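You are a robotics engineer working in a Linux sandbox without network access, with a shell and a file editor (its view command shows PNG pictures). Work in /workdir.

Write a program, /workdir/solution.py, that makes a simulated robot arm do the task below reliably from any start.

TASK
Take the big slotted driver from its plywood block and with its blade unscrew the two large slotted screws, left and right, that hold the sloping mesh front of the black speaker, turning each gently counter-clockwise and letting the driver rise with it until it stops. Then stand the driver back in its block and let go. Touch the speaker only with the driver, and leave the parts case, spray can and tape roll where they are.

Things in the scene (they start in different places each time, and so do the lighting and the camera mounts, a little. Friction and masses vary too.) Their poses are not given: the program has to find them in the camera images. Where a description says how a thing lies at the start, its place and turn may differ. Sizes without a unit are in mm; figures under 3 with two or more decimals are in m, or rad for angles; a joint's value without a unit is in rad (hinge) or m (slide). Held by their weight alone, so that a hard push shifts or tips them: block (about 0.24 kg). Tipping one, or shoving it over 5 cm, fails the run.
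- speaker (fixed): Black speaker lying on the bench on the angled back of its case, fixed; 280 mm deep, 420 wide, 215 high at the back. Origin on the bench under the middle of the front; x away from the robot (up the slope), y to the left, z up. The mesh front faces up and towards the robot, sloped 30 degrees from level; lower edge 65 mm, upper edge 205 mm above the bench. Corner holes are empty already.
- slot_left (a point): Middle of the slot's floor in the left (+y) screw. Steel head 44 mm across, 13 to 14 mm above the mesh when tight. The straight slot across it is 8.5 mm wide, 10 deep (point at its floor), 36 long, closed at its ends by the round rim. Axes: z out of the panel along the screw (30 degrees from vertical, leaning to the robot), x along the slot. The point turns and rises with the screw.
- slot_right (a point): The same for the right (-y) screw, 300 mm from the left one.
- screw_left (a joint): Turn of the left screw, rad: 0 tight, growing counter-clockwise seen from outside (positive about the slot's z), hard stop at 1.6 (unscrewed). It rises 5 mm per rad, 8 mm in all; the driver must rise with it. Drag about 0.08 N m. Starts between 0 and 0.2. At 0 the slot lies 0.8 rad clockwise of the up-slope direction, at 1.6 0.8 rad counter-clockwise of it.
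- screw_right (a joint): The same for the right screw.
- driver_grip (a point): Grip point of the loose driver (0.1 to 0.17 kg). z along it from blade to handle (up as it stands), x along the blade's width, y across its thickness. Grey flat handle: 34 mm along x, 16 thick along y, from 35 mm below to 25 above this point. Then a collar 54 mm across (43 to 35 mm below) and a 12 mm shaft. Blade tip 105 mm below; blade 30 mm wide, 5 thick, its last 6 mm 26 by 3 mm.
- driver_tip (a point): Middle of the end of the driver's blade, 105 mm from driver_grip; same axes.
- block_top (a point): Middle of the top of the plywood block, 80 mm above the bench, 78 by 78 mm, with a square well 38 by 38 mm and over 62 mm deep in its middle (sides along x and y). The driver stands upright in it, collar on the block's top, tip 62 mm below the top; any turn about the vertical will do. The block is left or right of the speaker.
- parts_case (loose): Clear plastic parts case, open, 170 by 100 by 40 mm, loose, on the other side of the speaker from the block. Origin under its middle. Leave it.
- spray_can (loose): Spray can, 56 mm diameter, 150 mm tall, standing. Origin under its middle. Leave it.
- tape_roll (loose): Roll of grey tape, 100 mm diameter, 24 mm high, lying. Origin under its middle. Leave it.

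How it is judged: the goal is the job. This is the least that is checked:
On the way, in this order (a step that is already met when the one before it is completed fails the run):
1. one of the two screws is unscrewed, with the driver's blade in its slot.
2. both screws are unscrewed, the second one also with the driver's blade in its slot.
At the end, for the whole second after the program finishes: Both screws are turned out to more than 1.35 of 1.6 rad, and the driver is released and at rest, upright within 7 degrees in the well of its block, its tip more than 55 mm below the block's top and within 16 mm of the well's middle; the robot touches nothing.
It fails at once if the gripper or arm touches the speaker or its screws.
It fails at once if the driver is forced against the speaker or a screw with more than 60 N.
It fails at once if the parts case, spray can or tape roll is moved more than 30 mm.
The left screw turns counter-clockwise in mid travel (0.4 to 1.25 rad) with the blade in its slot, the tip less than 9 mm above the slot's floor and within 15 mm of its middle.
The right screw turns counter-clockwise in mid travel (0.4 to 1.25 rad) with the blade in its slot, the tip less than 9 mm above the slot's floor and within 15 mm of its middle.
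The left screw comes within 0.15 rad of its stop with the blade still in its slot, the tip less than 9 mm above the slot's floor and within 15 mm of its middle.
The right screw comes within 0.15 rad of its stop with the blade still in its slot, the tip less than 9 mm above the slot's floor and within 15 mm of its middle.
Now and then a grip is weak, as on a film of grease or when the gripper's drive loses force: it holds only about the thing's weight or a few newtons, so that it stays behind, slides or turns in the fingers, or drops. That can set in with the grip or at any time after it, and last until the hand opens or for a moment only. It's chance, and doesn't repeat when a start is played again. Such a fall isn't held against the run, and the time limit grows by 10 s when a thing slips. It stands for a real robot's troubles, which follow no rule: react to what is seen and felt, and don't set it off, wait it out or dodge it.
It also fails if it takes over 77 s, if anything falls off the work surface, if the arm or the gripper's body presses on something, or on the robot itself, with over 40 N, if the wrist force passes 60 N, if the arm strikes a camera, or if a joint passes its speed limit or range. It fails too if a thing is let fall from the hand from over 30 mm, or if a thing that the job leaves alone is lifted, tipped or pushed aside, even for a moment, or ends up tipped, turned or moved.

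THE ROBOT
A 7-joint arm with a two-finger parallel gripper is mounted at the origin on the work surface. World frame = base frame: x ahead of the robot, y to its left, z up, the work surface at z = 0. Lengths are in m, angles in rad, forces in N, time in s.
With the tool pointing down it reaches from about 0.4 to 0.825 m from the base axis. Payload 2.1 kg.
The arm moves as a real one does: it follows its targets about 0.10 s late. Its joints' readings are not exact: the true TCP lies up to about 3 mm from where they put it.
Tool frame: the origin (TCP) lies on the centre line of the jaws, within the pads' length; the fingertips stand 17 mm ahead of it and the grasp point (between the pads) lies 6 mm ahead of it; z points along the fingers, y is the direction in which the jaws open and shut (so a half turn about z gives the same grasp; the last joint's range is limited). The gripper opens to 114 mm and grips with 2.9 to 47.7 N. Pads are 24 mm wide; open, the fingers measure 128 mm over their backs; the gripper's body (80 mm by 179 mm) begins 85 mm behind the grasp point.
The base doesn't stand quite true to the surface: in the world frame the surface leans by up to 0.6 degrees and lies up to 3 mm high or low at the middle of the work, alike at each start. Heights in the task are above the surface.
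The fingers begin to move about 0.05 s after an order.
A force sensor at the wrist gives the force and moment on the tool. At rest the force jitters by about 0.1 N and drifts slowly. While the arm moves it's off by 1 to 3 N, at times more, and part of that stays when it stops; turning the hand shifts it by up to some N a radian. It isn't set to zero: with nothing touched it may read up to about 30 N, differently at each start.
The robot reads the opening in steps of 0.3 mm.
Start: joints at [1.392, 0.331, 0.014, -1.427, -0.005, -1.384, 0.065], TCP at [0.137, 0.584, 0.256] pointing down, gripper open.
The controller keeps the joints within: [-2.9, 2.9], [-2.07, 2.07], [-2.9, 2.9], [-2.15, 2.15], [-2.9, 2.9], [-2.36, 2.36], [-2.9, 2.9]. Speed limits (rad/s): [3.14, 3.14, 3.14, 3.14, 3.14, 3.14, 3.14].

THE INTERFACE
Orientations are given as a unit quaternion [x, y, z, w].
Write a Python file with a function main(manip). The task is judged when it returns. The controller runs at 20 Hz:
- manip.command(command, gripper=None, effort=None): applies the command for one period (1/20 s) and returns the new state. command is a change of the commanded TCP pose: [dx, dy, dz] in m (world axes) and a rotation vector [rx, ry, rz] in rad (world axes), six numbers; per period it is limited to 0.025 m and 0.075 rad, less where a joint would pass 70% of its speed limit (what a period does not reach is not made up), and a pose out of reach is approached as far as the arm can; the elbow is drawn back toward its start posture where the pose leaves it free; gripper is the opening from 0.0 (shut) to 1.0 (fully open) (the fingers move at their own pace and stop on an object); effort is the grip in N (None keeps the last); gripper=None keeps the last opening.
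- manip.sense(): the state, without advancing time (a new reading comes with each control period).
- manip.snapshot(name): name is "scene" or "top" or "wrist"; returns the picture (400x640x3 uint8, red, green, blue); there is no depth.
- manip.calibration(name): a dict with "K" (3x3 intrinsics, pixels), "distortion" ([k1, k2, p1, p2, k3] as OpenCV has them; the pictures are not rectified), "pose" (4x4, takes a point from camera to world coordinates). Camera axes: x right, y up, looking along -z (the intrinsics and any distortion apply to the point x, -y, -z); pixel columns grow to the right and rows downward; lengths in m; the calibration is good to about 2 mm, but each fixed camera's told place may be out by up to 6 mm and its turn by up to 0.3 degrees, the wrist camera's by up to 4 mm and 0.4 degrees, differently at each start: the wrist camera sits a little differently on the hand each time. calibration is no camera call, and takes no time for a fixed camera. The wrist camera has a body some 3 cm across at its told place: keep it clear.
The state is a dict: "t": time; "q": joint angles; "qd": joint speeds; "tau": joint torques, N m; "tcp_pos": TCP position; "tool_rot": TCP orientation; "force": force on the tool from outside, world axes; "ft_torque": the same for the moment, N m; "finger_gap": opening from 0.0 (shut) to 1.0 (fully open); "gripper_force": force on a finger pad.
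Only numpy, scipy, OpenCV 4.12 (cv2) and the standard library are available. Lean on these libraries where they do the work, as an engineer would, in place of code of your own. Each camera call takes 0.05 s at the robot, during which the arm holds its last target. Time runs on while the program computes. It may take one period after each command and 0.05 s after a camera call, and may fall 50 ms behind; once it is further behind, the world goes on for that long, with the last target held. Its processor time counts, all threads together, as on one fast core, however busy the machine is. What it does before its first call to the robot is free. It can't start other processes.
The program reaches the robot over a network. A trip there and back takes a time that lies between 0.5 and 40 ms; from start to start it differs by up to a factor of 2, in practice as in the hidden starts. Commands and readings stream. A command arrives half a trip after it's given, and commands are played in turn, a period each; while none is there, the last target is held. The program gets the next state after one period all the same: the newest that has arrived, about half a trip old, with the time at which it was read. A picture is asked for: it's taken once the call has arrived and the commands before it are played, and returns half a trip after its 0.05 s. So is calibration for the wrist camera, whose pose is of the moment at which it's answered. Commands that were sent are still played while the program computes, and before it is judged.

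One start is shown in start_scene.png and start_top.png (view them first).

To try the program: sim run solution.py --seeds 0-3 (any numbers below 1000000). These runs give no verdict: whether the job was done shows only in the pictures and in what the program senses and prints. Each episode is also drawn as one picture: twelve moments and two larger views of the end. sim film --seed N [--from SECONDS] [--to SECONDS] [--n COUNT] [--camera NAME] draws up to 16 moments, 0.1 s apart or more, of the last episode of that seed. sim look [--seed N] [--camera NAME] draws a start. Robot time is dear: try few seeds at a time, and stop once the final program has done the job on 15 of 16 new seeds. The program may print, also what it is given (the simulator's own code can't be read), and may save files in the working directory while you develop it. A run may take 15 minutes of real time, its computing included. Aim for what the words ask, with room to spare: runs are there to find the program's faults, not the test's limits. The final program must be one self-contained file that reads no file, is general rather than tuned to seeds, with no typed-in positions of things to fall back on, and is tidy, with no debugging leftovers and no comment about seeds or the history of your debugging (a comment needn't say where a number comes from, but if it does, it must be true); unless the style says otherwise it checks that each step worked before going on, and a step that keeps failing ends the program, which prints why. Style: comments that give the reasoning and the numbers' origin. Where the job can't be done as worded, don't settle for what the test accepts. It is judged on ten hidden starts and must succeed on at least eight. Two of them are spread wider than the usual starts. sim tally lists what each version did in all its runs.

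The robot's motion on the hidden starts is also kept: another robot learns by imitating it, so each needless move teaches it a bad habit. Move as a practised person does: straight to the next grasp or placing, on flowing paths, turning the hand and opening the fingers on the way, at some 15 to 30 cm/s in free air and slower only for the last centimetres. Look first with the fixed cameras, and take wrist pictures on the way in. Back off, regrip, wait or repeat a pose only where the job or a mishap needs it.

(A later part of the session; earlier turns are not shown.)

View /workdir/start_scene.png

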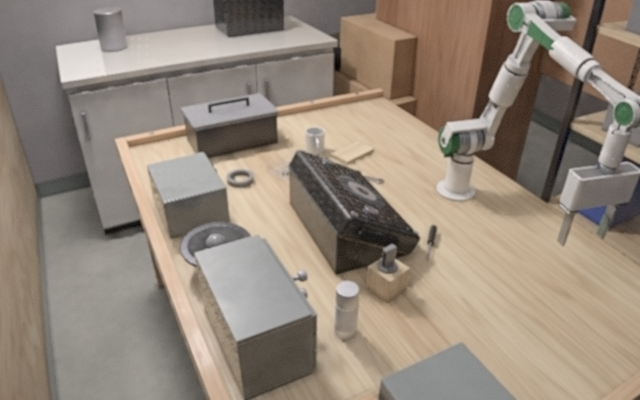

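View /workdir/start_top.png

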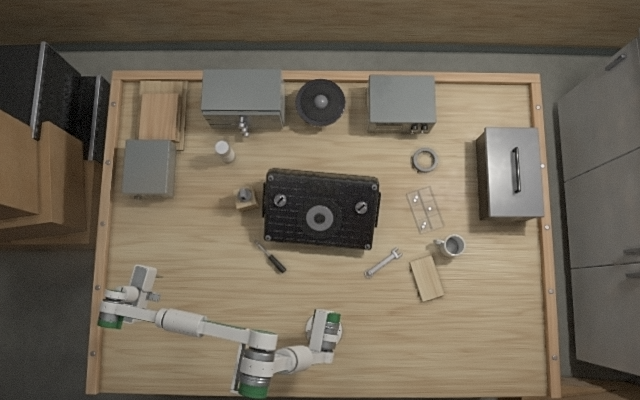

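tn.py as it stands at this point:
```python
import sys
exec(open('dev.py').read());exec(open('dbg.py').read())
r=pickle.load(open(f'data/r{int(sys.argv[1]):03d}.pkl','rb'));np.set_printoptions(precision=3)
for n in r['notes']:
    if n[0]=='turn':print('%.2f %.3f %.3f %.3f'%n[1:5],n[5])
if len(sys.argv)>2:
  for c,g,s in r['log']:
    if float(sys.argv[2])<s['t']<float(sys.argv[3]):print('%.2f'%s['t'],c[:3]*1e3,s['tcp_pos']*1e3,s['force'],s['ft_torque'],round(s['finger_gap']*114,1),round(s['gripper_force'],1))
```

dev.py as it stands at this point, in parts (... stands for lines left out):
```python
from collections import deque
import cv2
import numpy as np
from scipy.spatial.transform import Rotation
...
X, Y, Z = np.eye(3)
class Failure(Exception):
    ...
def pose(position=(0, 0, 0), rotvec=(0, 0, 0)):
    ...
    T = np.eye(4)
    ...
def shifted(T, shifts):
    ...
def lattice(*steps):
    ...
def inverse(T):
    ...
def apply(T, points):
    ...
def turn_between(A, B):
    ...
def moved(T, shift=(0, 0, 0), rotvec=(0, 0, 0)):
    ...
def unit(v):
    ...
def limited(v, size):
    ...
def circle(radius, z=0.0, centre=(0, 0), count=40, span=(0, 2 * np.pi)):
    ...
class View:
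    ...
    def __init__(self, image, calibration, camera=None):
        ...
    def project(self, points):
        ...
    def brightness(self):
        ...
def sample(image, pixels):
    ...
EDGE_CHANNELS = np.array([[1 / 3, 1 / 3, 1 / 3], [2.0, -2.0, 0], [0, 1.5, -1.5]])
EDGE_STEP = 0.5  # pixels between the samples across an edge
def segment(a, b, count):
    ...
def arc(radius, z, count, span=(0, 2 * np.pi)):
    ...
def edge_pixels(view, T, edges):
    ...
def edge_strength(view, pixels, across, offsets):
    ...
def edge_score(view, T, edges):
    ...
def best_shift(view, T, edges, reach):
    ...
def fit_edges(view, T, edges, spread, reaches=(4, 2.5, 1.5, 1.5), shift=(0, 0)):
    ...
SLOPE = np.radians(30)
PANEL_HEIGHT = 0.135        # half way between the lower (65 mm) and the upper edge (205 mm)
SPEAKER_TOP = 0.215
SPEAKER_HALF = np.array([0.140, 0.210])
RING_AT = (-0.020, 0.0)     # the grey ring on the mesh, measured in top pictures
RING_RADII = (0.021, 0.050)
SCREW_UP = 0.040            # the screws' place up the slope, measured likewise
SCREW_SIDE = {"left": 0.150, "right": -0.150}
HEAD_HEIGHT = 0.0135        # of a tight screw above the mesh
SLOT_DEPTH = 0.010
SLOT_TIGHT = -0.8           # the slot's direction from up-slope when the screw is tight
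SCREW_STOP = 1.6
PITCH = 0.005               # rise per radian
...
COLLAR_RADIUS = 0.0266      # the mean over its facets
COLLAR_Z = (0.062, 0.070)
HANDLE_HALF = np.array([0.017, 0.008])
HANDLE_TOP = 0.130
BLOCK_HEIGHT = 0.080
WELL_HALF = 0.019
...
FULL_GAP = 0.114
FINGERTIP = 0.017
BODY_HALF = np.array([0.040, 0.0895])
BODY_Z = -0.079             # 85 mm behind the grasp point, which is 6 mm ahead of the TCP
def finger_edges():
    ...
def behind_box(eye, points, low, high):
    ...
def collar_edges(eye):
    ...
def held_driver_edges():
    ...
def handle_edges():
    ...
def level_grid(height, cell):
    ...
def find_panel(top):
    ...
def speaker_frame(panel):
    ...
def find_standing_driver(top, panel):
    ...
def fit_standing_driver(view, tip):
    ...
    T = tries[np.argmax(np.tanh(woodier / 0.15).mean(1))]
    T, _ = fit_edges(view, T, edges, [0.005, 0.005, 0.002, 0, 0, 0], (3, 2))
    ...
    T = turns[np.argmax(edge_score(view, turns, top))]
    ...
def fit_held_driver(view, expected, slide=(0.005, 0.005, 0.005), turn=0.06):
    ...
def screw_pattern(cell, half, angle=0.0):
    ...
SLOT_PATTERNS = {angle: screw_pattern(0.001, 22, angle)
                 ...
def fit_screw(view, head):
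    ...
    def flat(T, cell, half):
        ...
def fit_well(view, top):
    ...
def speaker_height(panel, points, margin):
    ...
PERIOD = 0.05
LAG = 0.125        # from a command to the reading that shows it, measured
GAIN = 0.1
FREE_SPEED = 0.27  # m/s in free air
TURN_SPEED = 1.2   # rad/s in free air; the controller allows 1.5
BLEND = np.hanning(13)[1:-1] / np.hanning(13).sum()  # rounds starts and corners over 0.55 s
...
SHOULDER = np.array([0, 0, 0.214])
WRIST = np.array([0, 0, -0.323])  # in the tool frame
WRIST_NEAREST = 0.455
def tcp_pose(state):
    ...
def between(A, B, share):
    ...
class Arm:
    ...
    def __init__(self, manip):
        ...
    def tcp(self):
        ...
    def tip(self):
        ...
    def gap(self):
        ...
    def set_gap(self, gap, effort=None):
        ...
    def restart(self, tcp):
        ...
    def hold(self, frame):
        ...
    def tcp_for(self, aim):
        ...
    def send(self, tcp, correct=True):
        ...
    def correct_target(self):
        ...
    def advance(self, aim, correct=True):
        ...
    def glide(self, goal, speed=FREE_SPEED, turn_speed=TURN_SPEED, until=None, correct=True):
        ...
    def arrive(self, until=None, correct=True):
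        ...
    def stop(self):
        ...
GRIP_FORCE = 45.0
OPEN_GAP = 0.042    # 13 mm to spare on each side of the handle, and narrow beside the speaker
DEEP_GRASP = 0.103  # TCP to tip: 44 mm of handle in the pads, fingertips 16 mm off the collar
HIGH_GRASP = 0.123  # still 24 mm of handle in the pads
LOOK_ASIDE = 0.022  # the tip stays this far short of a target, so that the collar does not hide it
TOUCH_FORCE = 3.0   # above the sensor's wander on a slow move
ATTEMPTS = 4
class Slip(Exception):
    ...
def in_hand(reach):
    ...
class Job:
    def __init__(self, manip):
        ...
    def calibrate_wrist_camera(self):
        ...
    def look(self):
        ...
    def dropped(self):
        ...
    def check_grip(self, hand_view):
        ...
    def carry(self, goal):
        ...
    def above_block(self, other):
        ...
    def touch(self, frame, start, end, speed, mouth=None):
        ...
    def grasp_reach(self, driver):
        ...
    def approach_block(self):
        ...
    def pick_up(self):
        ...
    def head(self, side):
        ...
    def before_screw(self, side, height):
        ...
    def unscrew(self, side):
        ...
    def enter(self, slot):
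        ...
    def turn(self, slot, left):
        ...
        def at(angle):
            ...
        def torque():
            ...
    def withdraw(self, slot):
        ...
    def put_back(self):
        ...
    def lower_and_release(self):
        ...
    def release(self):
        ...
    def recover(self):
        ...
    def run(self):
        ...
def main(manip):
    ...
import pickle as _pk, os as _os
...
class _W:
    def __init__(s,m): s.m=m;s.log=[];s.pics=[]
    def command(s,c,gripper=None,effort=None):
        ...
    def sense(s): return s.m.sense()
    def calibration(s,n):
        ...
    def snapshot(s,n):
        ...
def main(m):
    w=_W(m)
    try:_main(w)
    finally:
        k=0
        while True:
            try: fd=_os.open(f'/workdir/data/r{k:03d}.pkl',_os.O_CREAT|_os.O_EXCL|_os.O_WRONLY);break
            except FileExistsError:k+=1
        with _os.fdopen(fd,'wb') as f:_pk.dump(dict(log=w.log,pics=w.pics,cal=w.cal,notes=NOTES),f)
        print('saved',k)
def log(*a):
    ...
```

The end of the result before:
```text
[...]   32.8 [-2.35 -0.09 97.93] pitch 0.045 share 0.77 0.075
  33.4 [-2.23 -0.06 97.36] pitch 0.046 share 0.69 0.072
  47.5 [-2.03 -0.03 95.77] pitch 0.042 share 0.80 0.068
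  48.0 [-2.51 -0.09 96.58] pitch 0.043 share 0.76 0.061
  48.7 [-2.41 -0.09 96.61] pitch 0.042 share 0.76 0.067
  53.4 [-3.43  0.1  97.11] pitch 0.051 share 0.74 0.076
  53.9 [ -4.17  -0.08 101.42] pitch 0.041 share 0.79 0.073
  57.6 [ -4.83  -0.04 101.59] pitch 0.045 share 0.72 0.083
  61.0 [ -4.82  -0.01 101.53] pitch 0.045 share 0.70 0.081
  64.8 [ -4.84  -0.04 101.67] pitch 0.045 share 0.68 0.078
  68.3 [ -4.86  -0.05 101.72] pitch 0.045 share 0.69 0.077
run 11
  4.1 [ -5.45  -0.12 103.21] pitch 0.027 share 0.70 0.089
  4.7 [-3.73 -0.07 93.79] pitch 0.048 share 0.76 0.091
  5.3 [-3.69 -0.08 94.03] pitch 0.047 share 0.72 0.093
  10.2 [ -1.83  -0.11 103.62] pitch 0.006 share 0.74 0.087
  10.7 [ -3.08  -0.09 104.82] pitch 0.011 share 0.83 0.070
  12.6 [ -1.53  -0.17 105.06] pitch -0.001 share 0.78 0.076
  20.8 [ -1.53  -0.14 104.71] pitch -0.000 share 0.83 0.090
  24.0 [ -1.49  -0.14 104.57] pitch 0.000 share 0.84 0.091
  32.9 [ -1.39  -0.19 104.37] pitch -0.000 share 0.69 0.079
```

```bash
cd /workdir; cat > t16.py <<'E'
exec(open('dev.py').read());exec(open('dbg.py').read())
ims=[];ims2=[]
for k in (1,2,3,4,6,7,8,9,10,11):
    r=pickle.load(open(f'data/r{k:03d}.pkl','rb'));L=[n for n in r['notes'] if n[0]=='look'];P=r['pics'][2:]
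    told=inverse(tcp(r['pics'][1]['s0']))@r['cal']['wrist']['pose'];H=told@inverse(L[0][3]);print(k,H[:3,3]*1e3,turn_between(np.eye(4),H)*1e3)
    if k in(10,2):
        v=View(r['pics'][1]['im'],r['cal']['wrist'],told);ims.append(draw(v,H,finger_edges(),k=3)[650:1200,200:1700])
    if k in(3,8,10,11):
        i={3:3,8:3,10:3,11:7}[k];v=View(P[i]['im'],r['cal']['wrist'],L[i][3]);ims2.append(cv2.resize(P[i]['im'][170:340,255:365,::-1],None,fx=5,fy=5,interpolation=cv2.INTER_CUBIC))
sheet(ims,1);sheet(ims2,4,'m2.png')
E
python3 t16.py
```

View /workdir/m.png

View /workdir/m2.png

```text
1 [3.55 1.39 2.64] [-1.   -0.21  0.77]
2 [-1.48  1.72 -0.58] [ 0.92  0.09 -0.47]
3 [-2.46  1.23  1.83] [-0.97  0.15  0.66]
4 [ 1.03  0.68 -1.07] [-0.19 -0.2   0.25]
6 [ 0.68  1.84 -2.26] [ 0.39 -0.08 -0.13]
7 [-0.81 -2.02 -0.06] [-0.13 -0.11  0.01]
8 [-0.14 -0.89  0.42] [-1.24 -0.1   0.7 ]
9 [ 1.05  0.67 -1.21] [-0.2  -0.25  0.26]
10 [ 0.54 -0.29 -0.28] [-0.62 -0.25  0.2 ]
11 [ 0.84  2.24 -0.05] [-0.5   0.22 -0.01]
```

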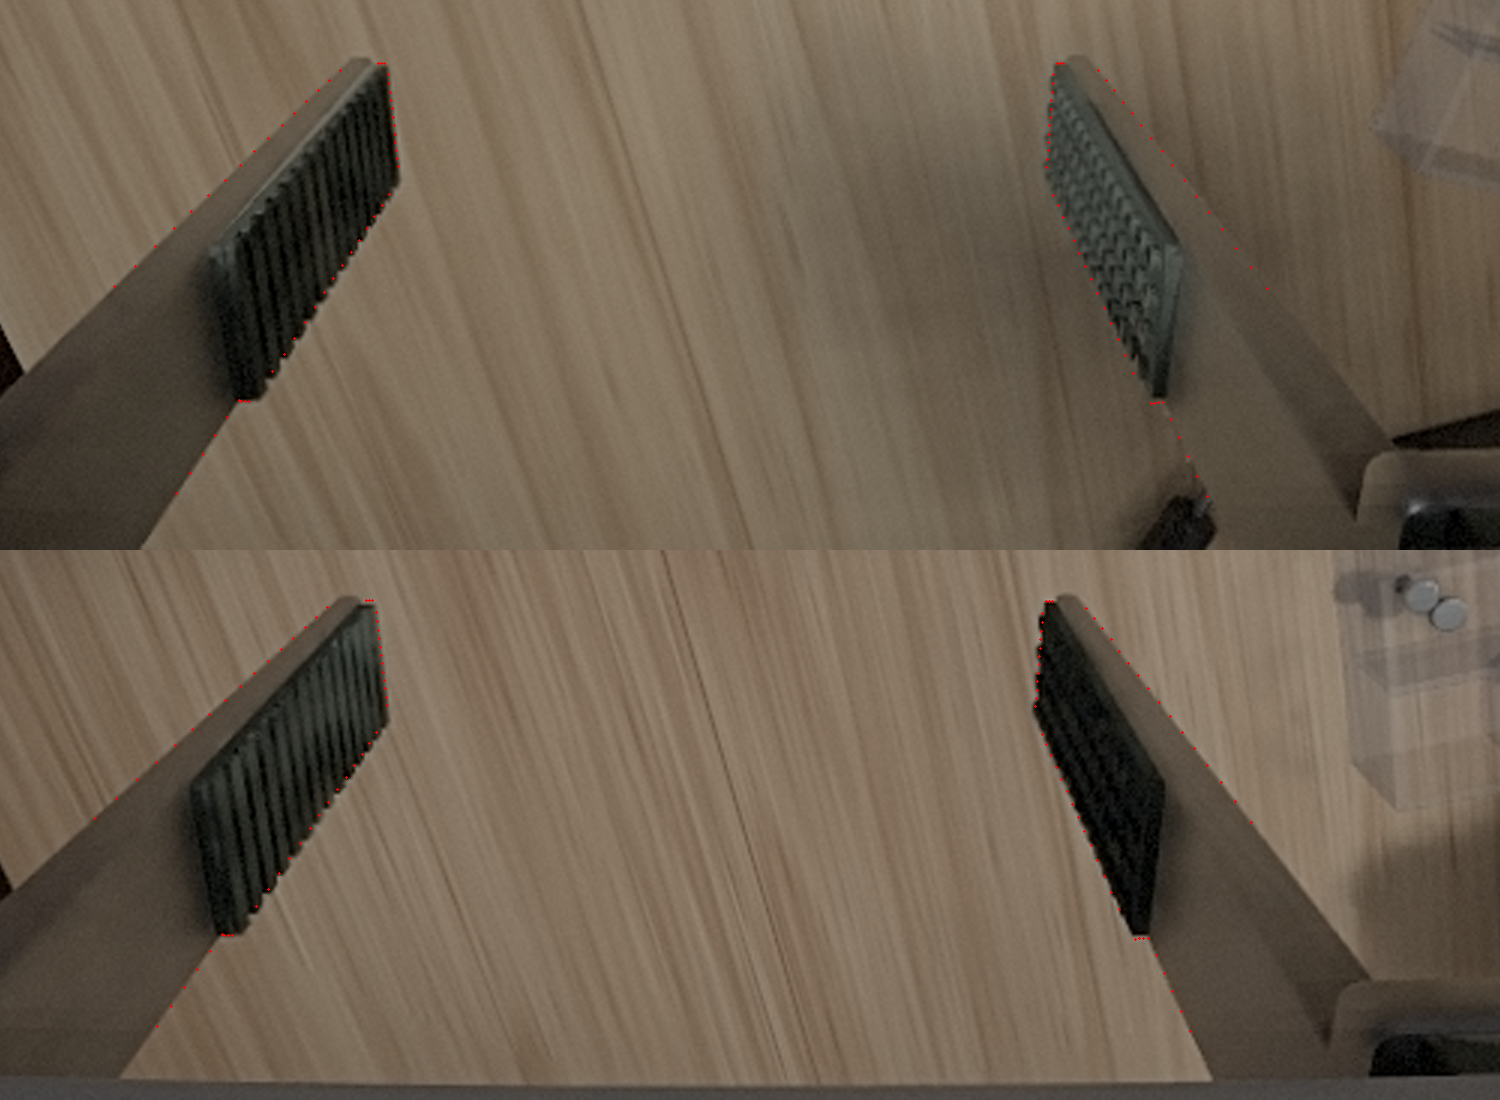

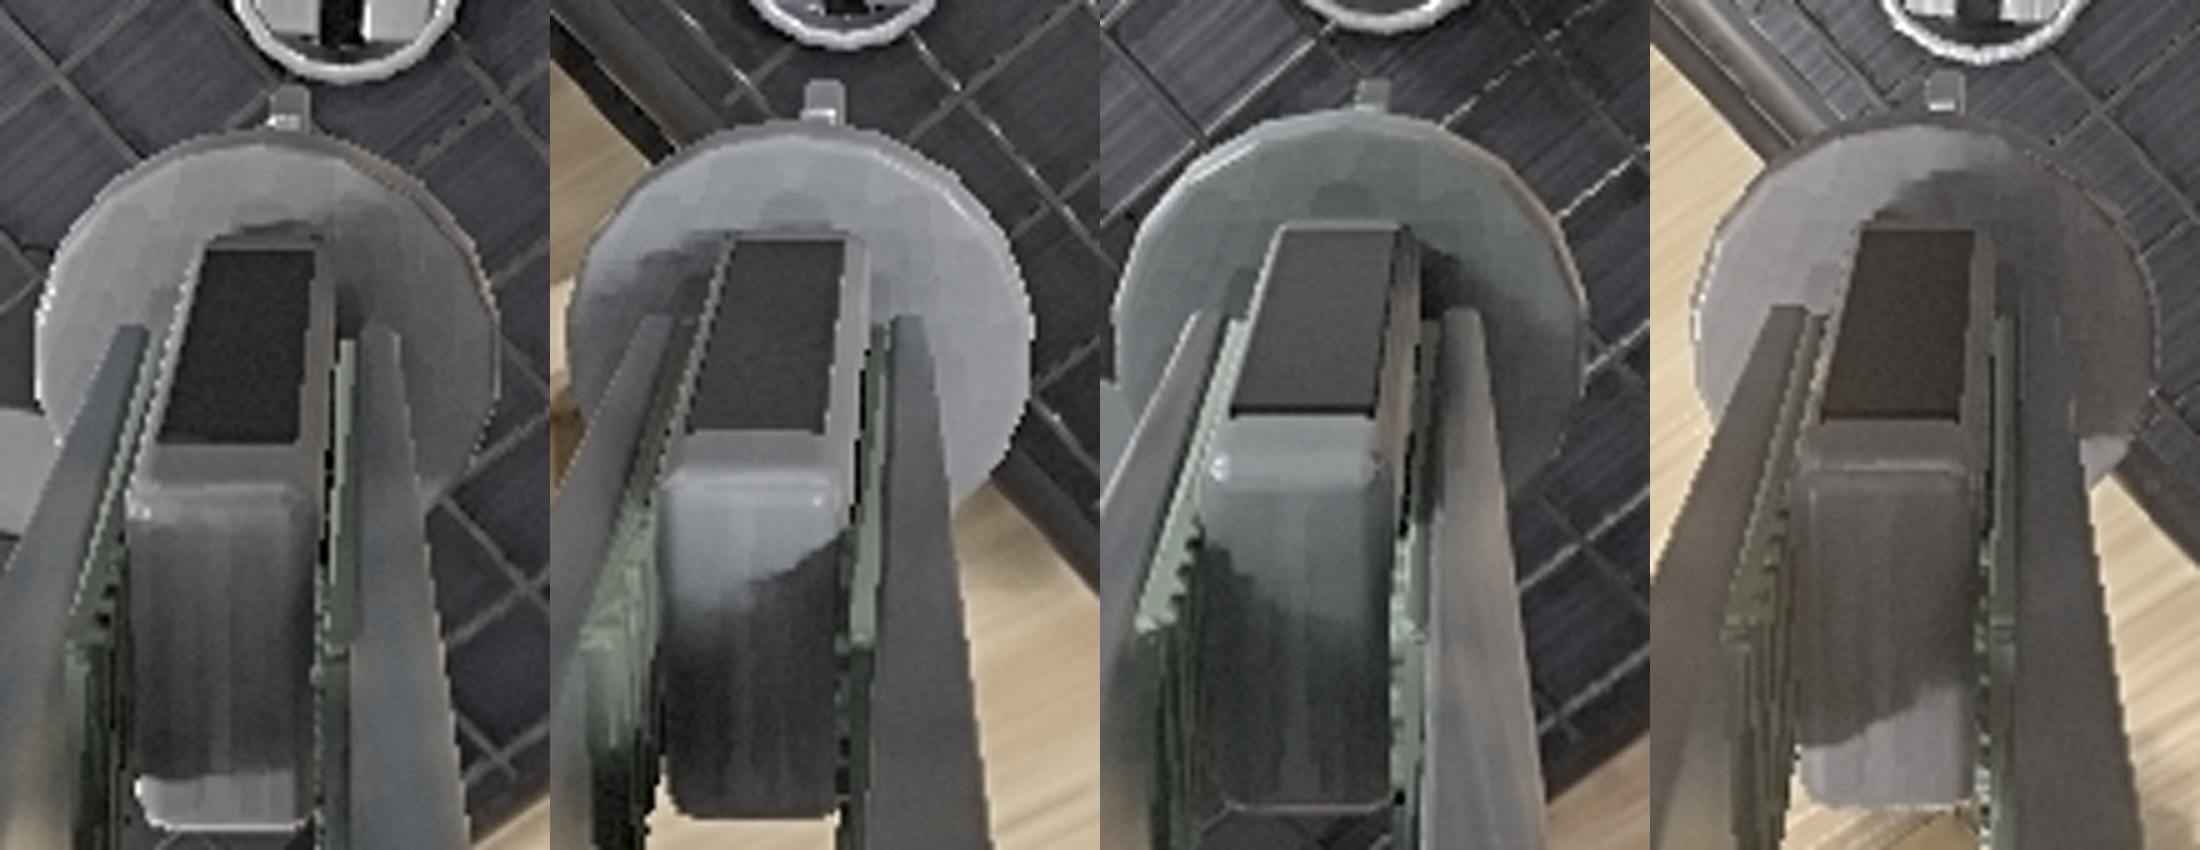

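```bash
cd /workdir; python3 - <<'E'
exec(open('dev.py').read());exec(open('dbg.py').read())
np.set_printoptions(precision=3)
for k in range(1,12):
    r=pickle.load(open(f'data/r{k:03d}.pkl','rb'));prev=None;o=[]
    for c,g,s in r['log']:
        cur=(round(s['finger_gap']*114,1),round(s['gripper_force']))
        if g==0 and cur!=prev and cur[0]<17:o.append((round(s['t'],2),*cur,tcp(s)[2,:2]))
        prev=cur
    print(k,o)
E
python3 tn.py 7 7.4 10.3 | tail -56 | cut -c1-130; python3 tn.py 9 10.6 11.9 | tail -26
```

```bash
cd /workdir; sim film --seed 7 --from 4.5 --to 7.5 --n 8 --camera wrist
```

```text
1 [(6.46, 15.8, 45, array([-0.002,  0.001]))]
2 [(6.14, 15.8, 45, array([-0.002, -0.001]))]
3 [(6.18, 15.8, 45, array([-0.003, -0.   ]))]
4 [(6.44, 15.8, 45, array([-0.003, -0.   ]))]
5 [(6.9, 15.8, 45, array([-0.003, -0.001]))]
6 [(4.62, 15.8, 45, array([-0.002,  0.003]))]
7 [(6.83, 15.8, 45, array([-0.002, -0.001])), (9.75, 16.1, 25, array([ 0.332, -0.27 ])), (9.8, 16.1, 9, array([ 0.341, -0.28 ])), (9.85, 16.1, 8, array([ 0.35 , -0.289])), (9.9, 15.8, 45, array([ 0.356, -0.298])), (18.81, 15.8, 45, array([0.001, 0.   ]))]
8 [(4.05, 15.8, 45, array([-0.001,  0.003]))]
9 [(6.48, 15.8, 45, array([-0.002, -0.   ])), (10.32, 16.1, 15, array([ 0.377, -0.331])), (10.37, 16.1, 8, array([ 0.38 , -0.324])), (10.92, 15.8, 45, array([ 0.381, -0.32 ])), (19.84, 15.8, 45, array([ 0.001, -0.   ])), (20.02, 16.1, 25, array([ 0., -0.])), (20.07, 16.1, 14, array([ 0., -0.])), (20.12, 16.1, 13, array([ 0.   , -0.001])), (23.89, 15.8, 45, array([ 0.382, -0.318])), (32.83, 15.8, 45, array([0.   , 0.001]))]
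10 [(6.73, 15.8, 45, array([-0.001, -0.001])), (32.1, 15.8, 45, array([0.   , 0.001])), (47.37, 15.8, 45, array([0.001, 0.001])), (53.27, 15.8, 45, array([0.   , 0.001]))]
11 [(3.98, 15.8, 45, array([-0.001,  0.002])), (10.03, 15.8, 45, array([-0., -0.]))]
41.71 1.675 1.577 0.147 [ 0.222 -9.462 -4.931 -0.415  0.212 -0.279]
7.42 [ 0.512 -0.478  6.127] [ 448.267 -491.571  132.615] [-7.095 -6.101 -5.197] [ 0.002  0.093 -0.147] 15.8 44.9
7.55 [ 0.439 -0.41   6.444] [ 450.275 -493.943  146.907] [-7.519 -6.787 -3.409] [-0.008  0.083 -0.154] 15.8 44.9
7.60 [-0.196  0.366  7.09 ] [ 451.413 -495.19   148.991] [-6.052 -6.996 -5.348] [-0.149 -0.015 -0.145] 15.8 44.9
7.65 [-0.579  0.735  6.843] [ 450.858 -493.906  152.197] [-7.351 -6.87  -5.205] [ 0.001  0.074 -0.147] 15.8 44.9
7.70 [-0.038 -0.106  8.434] [ 450.486 -493.131  158.008] [-7.288 -6.645 -4.457] [ 0.011  0.071 -0.145] 15.8 44.9
7.75 [ 0.125 -0.352  9.666] [ 450.494 -493.147  165.258] [-7.618 -7.599 -3.29 ] [-0.01   0.074 -0.15 ] 15.8 44.9
7.80 [-0.046  0.009 10.92 ] [ 450.791 -493.61   173.43 ] [-8.154 -6.439 -2.924] [-0.006  0.079 -0.147] 15.8 44.9
7.85 [-0.268  0.258 12.119] [ 451.26  -494.312  182.66 ] [-7.998 -5.055 -5.219] [-0.066  0.038 -0.143] 15.8 44.9
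7.90 [-0.306  0.47  12.955] [ 451.107 -494.244  193.068] [-7.553 -5.855 -4.367] [ 0.002  0.085 -0.147] 15.8 44.9
7.95 [-0.036  0.781 13.053] [ 450.963 -494.157  204.608] [-5.112 -5.404 -3.586] [-0.024  0.066 -0.148] 15.8 44.9
8.00 [ 0.135  1.805 12.32 ] [ 450.76  -493.893  217.114] [-8.042 -5.179 -3.81 ] [-0.021  0.082 -0.148] 15.8 44.9
8.05 [ 0.34   3.38  10.829] [ 450.663 -493.42   230.045] [-8.372 -4.401 -6.118] [-0.041  0.078 -0.146] 15.8 44.9
8.10 [0.605 5.358 8.867] [ 450.662 -492.202  242.641] [-8.295 -5.866 -3.433] [-0.059  0.074 -0.149] 15.8 44.9
8.15 [0.924 7.456 6.75 ] [ 450.799 -489.665  254.112] [-5.973 -8.15  -3.909] [-0.075  0.081 -0.145] 15.8 44.9
8.20 [1.225 9.417 4.754] [ 450.978 -485.48   263.876] [-6.574 -4.402 -5.134] [-0.071  0.064 -0.149] 15.8 44.9
8.25 [ 1.528 11.024  3.094] [ 451.123 -479.653  272.19 ] [-9.023 -5.931 -4.242] [-0.029  0.15  -0.145] 15.8 44.9
8.30 [ 1.86  12.205  1.759] [ 452.805 -472.642  279.256] [-7.797 -5.592 -2.381] [-0.178  0.018 -0.16 ] 15.8 44.9
8.35 [ 1.55  12.911  0.68 ] [ 453.835 -462.154  283.788] [-8.584 -5.893 -4.143] [-0.032  0.137 -0.155] 15.8 44.9
8.40 [ 1.727 12.777  0.692] [ 455.698 -450.729  286.415] [-5.972 -6.687 -3.288] [-0.049  0.118 -0.149] 15.8 44.9
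8.45 [ 1.61  12.669  0.896] [ 457.557 -438.167  287.864] [-5.642 -6.027 -5.103] [-0.031  0.125 -0.152] 15.8 44.9
8.50 [ 1.573 12.623  1.015] [ 459.156 -425.01   288.732] [-6.969 -6.099 -5.857] [-0.035  0.124 -0.158] 15.8 44.9
8.55 [ 1.623 12.617  1.075] [ 460.27  -411.539  289.55 ] [-7.892 -4.88  -5.235] [-0.047  0.118 -0.153] 15.8 44.9
8.60 [ 1.858 12.583  1.158] [ 461.008 -397.973  290.425] [-9.144 -3.209 -6.514] [ 0.043  0.229 -0.146] 15.8 44.9
8.65 [ 2.144 12.539  1.25 ] [ 462.936 -385.673  291.518] [-8.093 -5.788 -5.133] [-0.057  0.146 -0.158] 15.8 44.9
8.70 [ 1.804 12.6    1.239] [ 464.634 -373.035  292.676] [-7.29  -6.249 -6.719] [-0.018  0.189 -0.162] 15.8 44.9
8.75 [ 1.765 12.612  1.231] [ 466.618 -360.491  293.931] [-6.659 -6.232 -5.381] [-0.039  0.188 -0.163] 15.8 44.9
8.80 [ 1.733 12.624  1.214] [ 468.52  -347.86   295.227] [-6.894 -7.037 -5.679] [-0.029  0.201 -0.167] 15.8 44.9
8.85 [ 1.728 12.636  1.195] [ 470.337 -335.261  296.5  ] [-7.179 -7.587 -5.168] [-0.036  0.208 -0.151] 15.8 44.9
8.90 [ 1.692 12.651  1.184] [ 472.094 -322.662  297.743] [-9.011 -7.229 -7.938] [-0.032  0.223 -0.163] 15.8 44.9
8.95 [ 1.68  12.661  1.173] [ 473.83  -310.046  298.962] [-8.914 -5.794 -6.628] [-0.035  0.239 -0.162] 15.8 44.9
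9.00 [ 1.676 12.67   1.159] [ 475.543 -297.409  300.168] [-8.267 -6.841 -6.904] [-0.03   0.247 -0.16 ] 15.8 44.9
9.05 [ 1.676 12.679  1.141] [ 477.239 -284.763  301.357] [-6.194 -6.153 -6.866] [-0.033  0.252 -0.161] 15.8 44.9
9.10 [ 1.677 12.687  1.125] [ 478.926 -272.111  302.533] [-8.243 -7.043 -6.266] [-0.038  0.273 -0.182] 15.8 44.9
9.15 [ 1.679 12.696  1.107] [ 480.612 -259.445  303.691] [-8.025 -5.705 -4.759] [-0.035  0.278 -0.163] 15.8 44.9
9.20 [ 1.683 12.704  1.088] [ 482.297 -246.771  304.83 ] [-6.788 -5.391 -4.57 ] [-0.032  0.289 -0.169] 15.8 44.9
9.25 [ 1.687 12.713  1.07 ] [ 483.97  -234.11   305.949] [-6.893 -5.468 -5.109] [-0.022  0.299 -0.169] 15.8 44.9
9.30 [ 1.693 12.721  1.05 ] [ 485.566 -221.583  307.026] [-6.984 -4.745 -6.16 ] [-0.019  0.308 -0.164] 15.8 44.9
9.35 [ 1.71  12.727  1.026] [ 487.042 -209.311  308.055] [-9.042 -7.013 -6.201] [-0.024  0.321 -0.163] 15.8 44.9
9.40 [ 1.761 12.727  1.004] [ 488.379 -197.367  309.022] [-9.018 -5.008 -7.781] [-0.019  0.326 -0.164] 15.8 44.9
9.45 [ 1.841 12.722  0.997] [ 489.898 -185.19   310.033] [-9.263 -4.048 -7.04 ] [-0.01   0.327 -0.168] 15.8 44.9
9.50 [ 1.837 12.736  0.975] [ 491.439 -172.874  311.052] [-8.91  -5.623 -7.886] [-0.013  0.348 -0.161] 15.8 44.9
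9.55 [ 1.845 12.749  0.949] [ 492.995 -160.87   312.045] [-7.526 -4.276 -5.862] [-0.009  0.349 -0.164] 15.8 44.9
9.60 [ 1.859 12.762  0.92 ] [ 494.398 -149.118  312.994] [-9.332 -4.363 -5.983] [-0.022  0.382 -0.16 ] 15.8 44.9
9.65 [ 1.934 12.766  0.897] [ 496.119 -137.402  313.936] [-8.09  -7.584 -7.036] [-0.104  0.389 -0.192] 15.8 44.9
9.70 [ 1.866 12.649  0.825] [ 498.155 -124.364  314.872] [-7.528 -6.195 -5.954] [-0.012  0.406 -0.17 ] 15.8 44.9
9.75 [ 1.792 12.146  0.647] [ 500.289 -111.414  315.796] [-8.514 -5.314 -5.739] [-0.02   0.401 -0.174] 16.1 25.3
9.80 [ 1.761 11.126  0.269] [502.403 -98.66  316.694] [-8.035 -6.905 -3.984] [-0.032  0.385 -0.175] 16.1 8.6
9.85 [ 1.743  9.59  -0.297] [504.503 -86.191 317.554] [-8.293 -6.134 -5.763] [-0.03   0.382 -0.188] 16.1 7.5
9.90 [ 1.719  7.677 -1.01 ] [506.301 -73.598 317.728] [-9.041 -6.173 -7.612] [-0.025  0.443 -0.17 ] 15.8 45.0
9.95 [ 1.836  5.586 -1.602] [508.611 -61.083 317.924] [-8.954 -5.43  -8.266] [-0.026  0.47  -0.169] 15.8 45.0
10.00 [ 1.811  3.666 -2.354] [510.921 -50.088 317.306] [-7.746 -4.802 -7.675] [-0.05   0.482 -0.181] 15.8 45.0
10.05 [ 1.853  2.1   -3.01 ] [512.987 -41.926 316.057] [-6.958 -4.037 -6.188] [ 0.05   0.472 -0.132] 15.8 45.0
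10.10 [ 2.012  0.951 -3.592] [514.789 -38.182 314.028] [-7.483 -5.331 -7.388] [-0.015  0.474 -0.173] 15.8 45.0
10.15 [ 1.983  0.381 -3.738] [516.777 -35.527 311.511] [-8.6   -5.353 -6.046] [ 0.01   0.464 -0.152] 15.8 45.0
10.20 [ 1.912  0.094 -3.821] [518.902 -34.146 308.335] [-8.419 -4.775 -6.047] [ 0.002  0.439 -0.161] 15.8 45.0
10.62 [0.493 0.868 0.092] [ 575.198 -140.832  251.76 ] [ 3.06  -2.936 -0.163] [-0.052  0.272  0.009] 16.1 7.8
10.67 [ 0.396  0.778 -0.067] [ 575.345 -141.023  251.705] [ 2.967 -2.761  0.591] [-0.033  0.238  0.014] 16.1 7.8
10.72 [ 0.293  0.559 -0.155] [ 575.536 -140.993  251.617] [ 3.28  -2.866  0.619] [-0.043  0.21   0.006] 16.1 7.8
10.77 [ 0.288  0.502 -0.141] [ 575.65  -140.812  251.376] [ 2.93  -2.744  0.679] [-0.055  0.217  0.   ] 16.1 7.8
10.82 [0.346 0.581 0.002] [ 575.794 -140.484  251.085] [ 2.737 -2.88   1.094] [-0.189  0.314 -0.067] 16.1 7.8
10.87 [0.32  0.531 0.065] [ 575.982 -140.135  250.834] [ 2.462 -3.445  0.613] [-0.208  0.329 -0.076] 16.1 7.8
10.92 [0.238 0.403 0.071] [ 576.242 -139.586  250.807] [ 1.303 -4.023  2.509] [-0.276  0.413 -0.098] 15.8 45.0
10.97 [-1.282 -2.151 -0.244] [ 576.436 -139.246  250.874] [ 0.914 -3.892  3.114] [-0.307  0.455 -0.112] 15.8 45.0
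11.02 [-0.005 -0.001  0.01 ] [ 576.601 -138.945  250.949] [ 0.882 -3.974  3.712] [-0.325  0.456 -0.113] 15.8 45.0
11.07 [-0.025 -0.003  0.046] [ 576.592 -138.965  250.943] [ 0.861 -3.942  3.484] [-0.282  0.429 -0.099] 15.8 45.0
11.12 [-0.075 -0.009  0.138] [ 576.61  -138.937  250.941] [ 0.959 -4.041  3.686] [-0.319  0.438 -0.11 ] 15.8 45.0
11.17 [-0.173 -0.023  0.314] [ 576.632 -138.904  250.94 ] [ 0.583 -4.188  3.805] [-0.361  0.471 -0.133] 15.8 45.0
11.22 [-0.325 -0.045  0.584] [ 576.644 -138.857  250.943] [ 0.478 -4.33   4.233] [-0.373  0.437 -0.145] 15.8 45.0
11.27 [-0.521 -0.075  0.93 ] [ 576.642 -138.712  250.953] [ 0.542 -4.401  3.742] [-0.389  0.34  -0.171] 15.8 45.0
11.32 [-0.741 -0.109  1.314] [ 576.539 -138.553  250.944] [ 1.041 -4.617  3.521] [-0.382  0.172 -0.183] 15.8 45.0
11.37 [-0.956 -0.144  1.69 ] [ 575.77  -137.669  250.843] [ 2.896 -3.184  2.201] [-0.224  0.221 -0.094] 15.8 45.0
11.42 [-1.142 -0.174  2.011] [ 574.686 -136.251  250.863] [ 3.527 -2.833 -0.846] [-0.104  0.36  -0.02 ] 15.8 45.0
11.47 [-1.131 -1.563  3.051] [ 574.032 -134.875  251.816] [ 2.638 -2.945 -1.184] [-0.123  0.332 -0.033] 15.8 45.0
11.52 [-1.393 -1.636  3.172] [ 573.248 -133.141  253.391] [ 3.29  -2.519 -1.02 ] [-0.113  0.353 -0.018] 15.8 45.0
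11.57 [-1.683 -1.853  3.322] [ 572.405 -131.374  255.627] [ 2.704 -1.908 -0.794] [-0.112  0.352 -0.009] 15.8 45.0
11.62 [-2.107 -1.996  3.533] [ 571.817 -130.106  259.262] [ 3.979 -1.996 -1.398] [-0.066  0.343  0.011] 15.8 45.0
11.67 [-2.83  -2.353  3.863] [ 570.385 -132.804  263.393] [ 4.038 -2.707 -1.386] [-0.084  0.309 -0.007] 15.8 45.0
11.72 [-3.547 -0.859  4.32 ] [ 567.935 -137.157  267.597] [ 3.127 -1.456 -0.949] [-0.079  0.326 -0.01 ] 15.8 45.0
11.77 [-4.607  0.441  5.582] [ 564.577 -142.105  271.814] [ 3.206 -3.689 -1.238] [-0.208  0.312  0.033] 15.8 45.0
11.82 [-5.763  1.551  6.676] [ 560.521 -145.914  276.579] [ 3.274 -3.111 -2.731] [-0.123  0.302 -0.036] 15.8 45.0
11.87 [-6.368  2.657  6.774] [ 554.997 -148.805  282.092] [ 5.57  -2.23  -2.324] [-0.142  0.359 -0.054] 15.8 45.0
```

```text
picture: /workdir/pics/part_0_7.png
```

View /workdir/pics/part_0_7.png

```bash
cd /workdir; cat > t17.py <<'E'
import sys
exec(open('dev.py').read());exec(open('dbg.py').read())
ims=[]
for k in map(int,sys.argv[1:]):
    r=pickle.load(open(f'data/r{k:03d}.pkl','rb'));L=[n for n in r['notes'] if n[0]=='look'];P=r['pics'][2:];n=L[0]
    v=View(P[0]['im'],r['cal']['wrist'],n[2]@n[3]);T,q=fit_standing_driver(v,np.r_[n[5][:2,3],.018]);print(k,T[:3,3]*1e3,q)
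    E=np.vstack([collar_edges(apply(inverse(T),v.camera[:3,3])),handle_edges()])
    T2,q=fit_edges(v,T,E,[.003,.003,.003,.05,.05,.1]);print('  ',T2[:3,3]*1e3,T2[2,:2],q)
    u=(v.project(apply(T,[0,0,.08]))*4).astype(int);ims.append(draw(v,T,E)[u[1]-230:u[1]+230,u[0]-230:u[0]+230])
sheet(ims,4)
E
python3 t17.py 10 1 2 3 6 7 8 11
```

View /workdir/m.png

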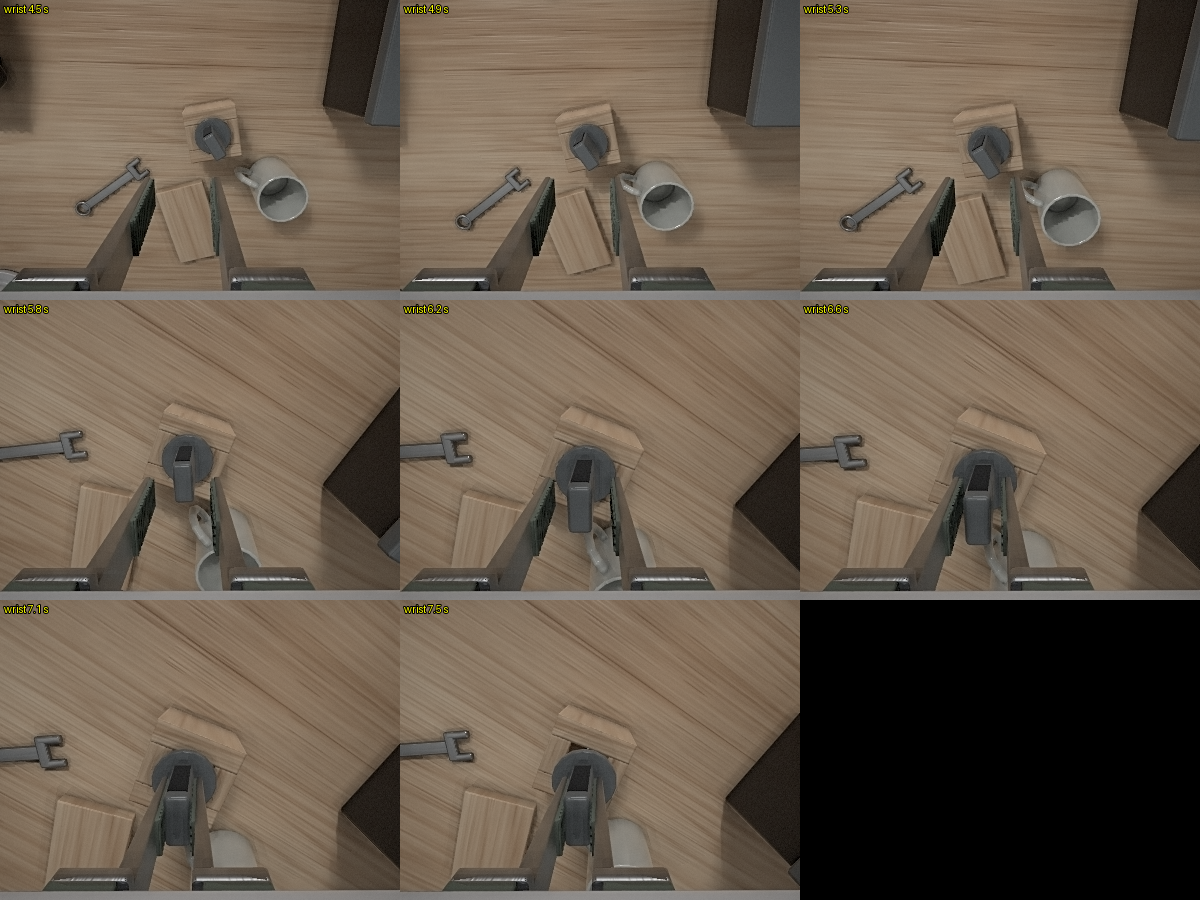

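```text
10 [ 393.35 -431.07   19.27] 0.7368421052631579
   [ 392.4  -431.48   19.71] [-0.02  0.  ] 0.6973684210526315
1 [ 448.1  -330.55   18.3 ] 0.6962025316455697
   [ 448.61 -330.83   17.62] [0.01 0.  ] 0.759493670886076
2 [ 451.74 -264.9    17.79] 0.6883116883116883
   [ 451.57 -266.02   17.52] [-0.01 -0.01] 0.7012987012987013
3 [ 464.7  -283.25   20.45] 0.6125
   [ 464.64 -283.06   21.35] [-0.01  0.  ] 0.6375
6 [586.47 337.5   16.23] 0.6962025316455697
   [586.12 337.62  15.42] [-0. -0.] 0.6708860759493671
7 [ 450.5  -493.71   18.76] 0.569620253164557
   [ 450.18 -494.59   18.5 ] [ 0.   -0.02] 0.7088607594936709
8 [469.66 413.06  16.65] 0.775
   [469.35 412.34  15.23] [ 0.   -0.01] 0.85
11 [407.93 352.4   18.16] 0.7125
   [407.91 352.42  18.33] [-0.  0.] 0.7375
```

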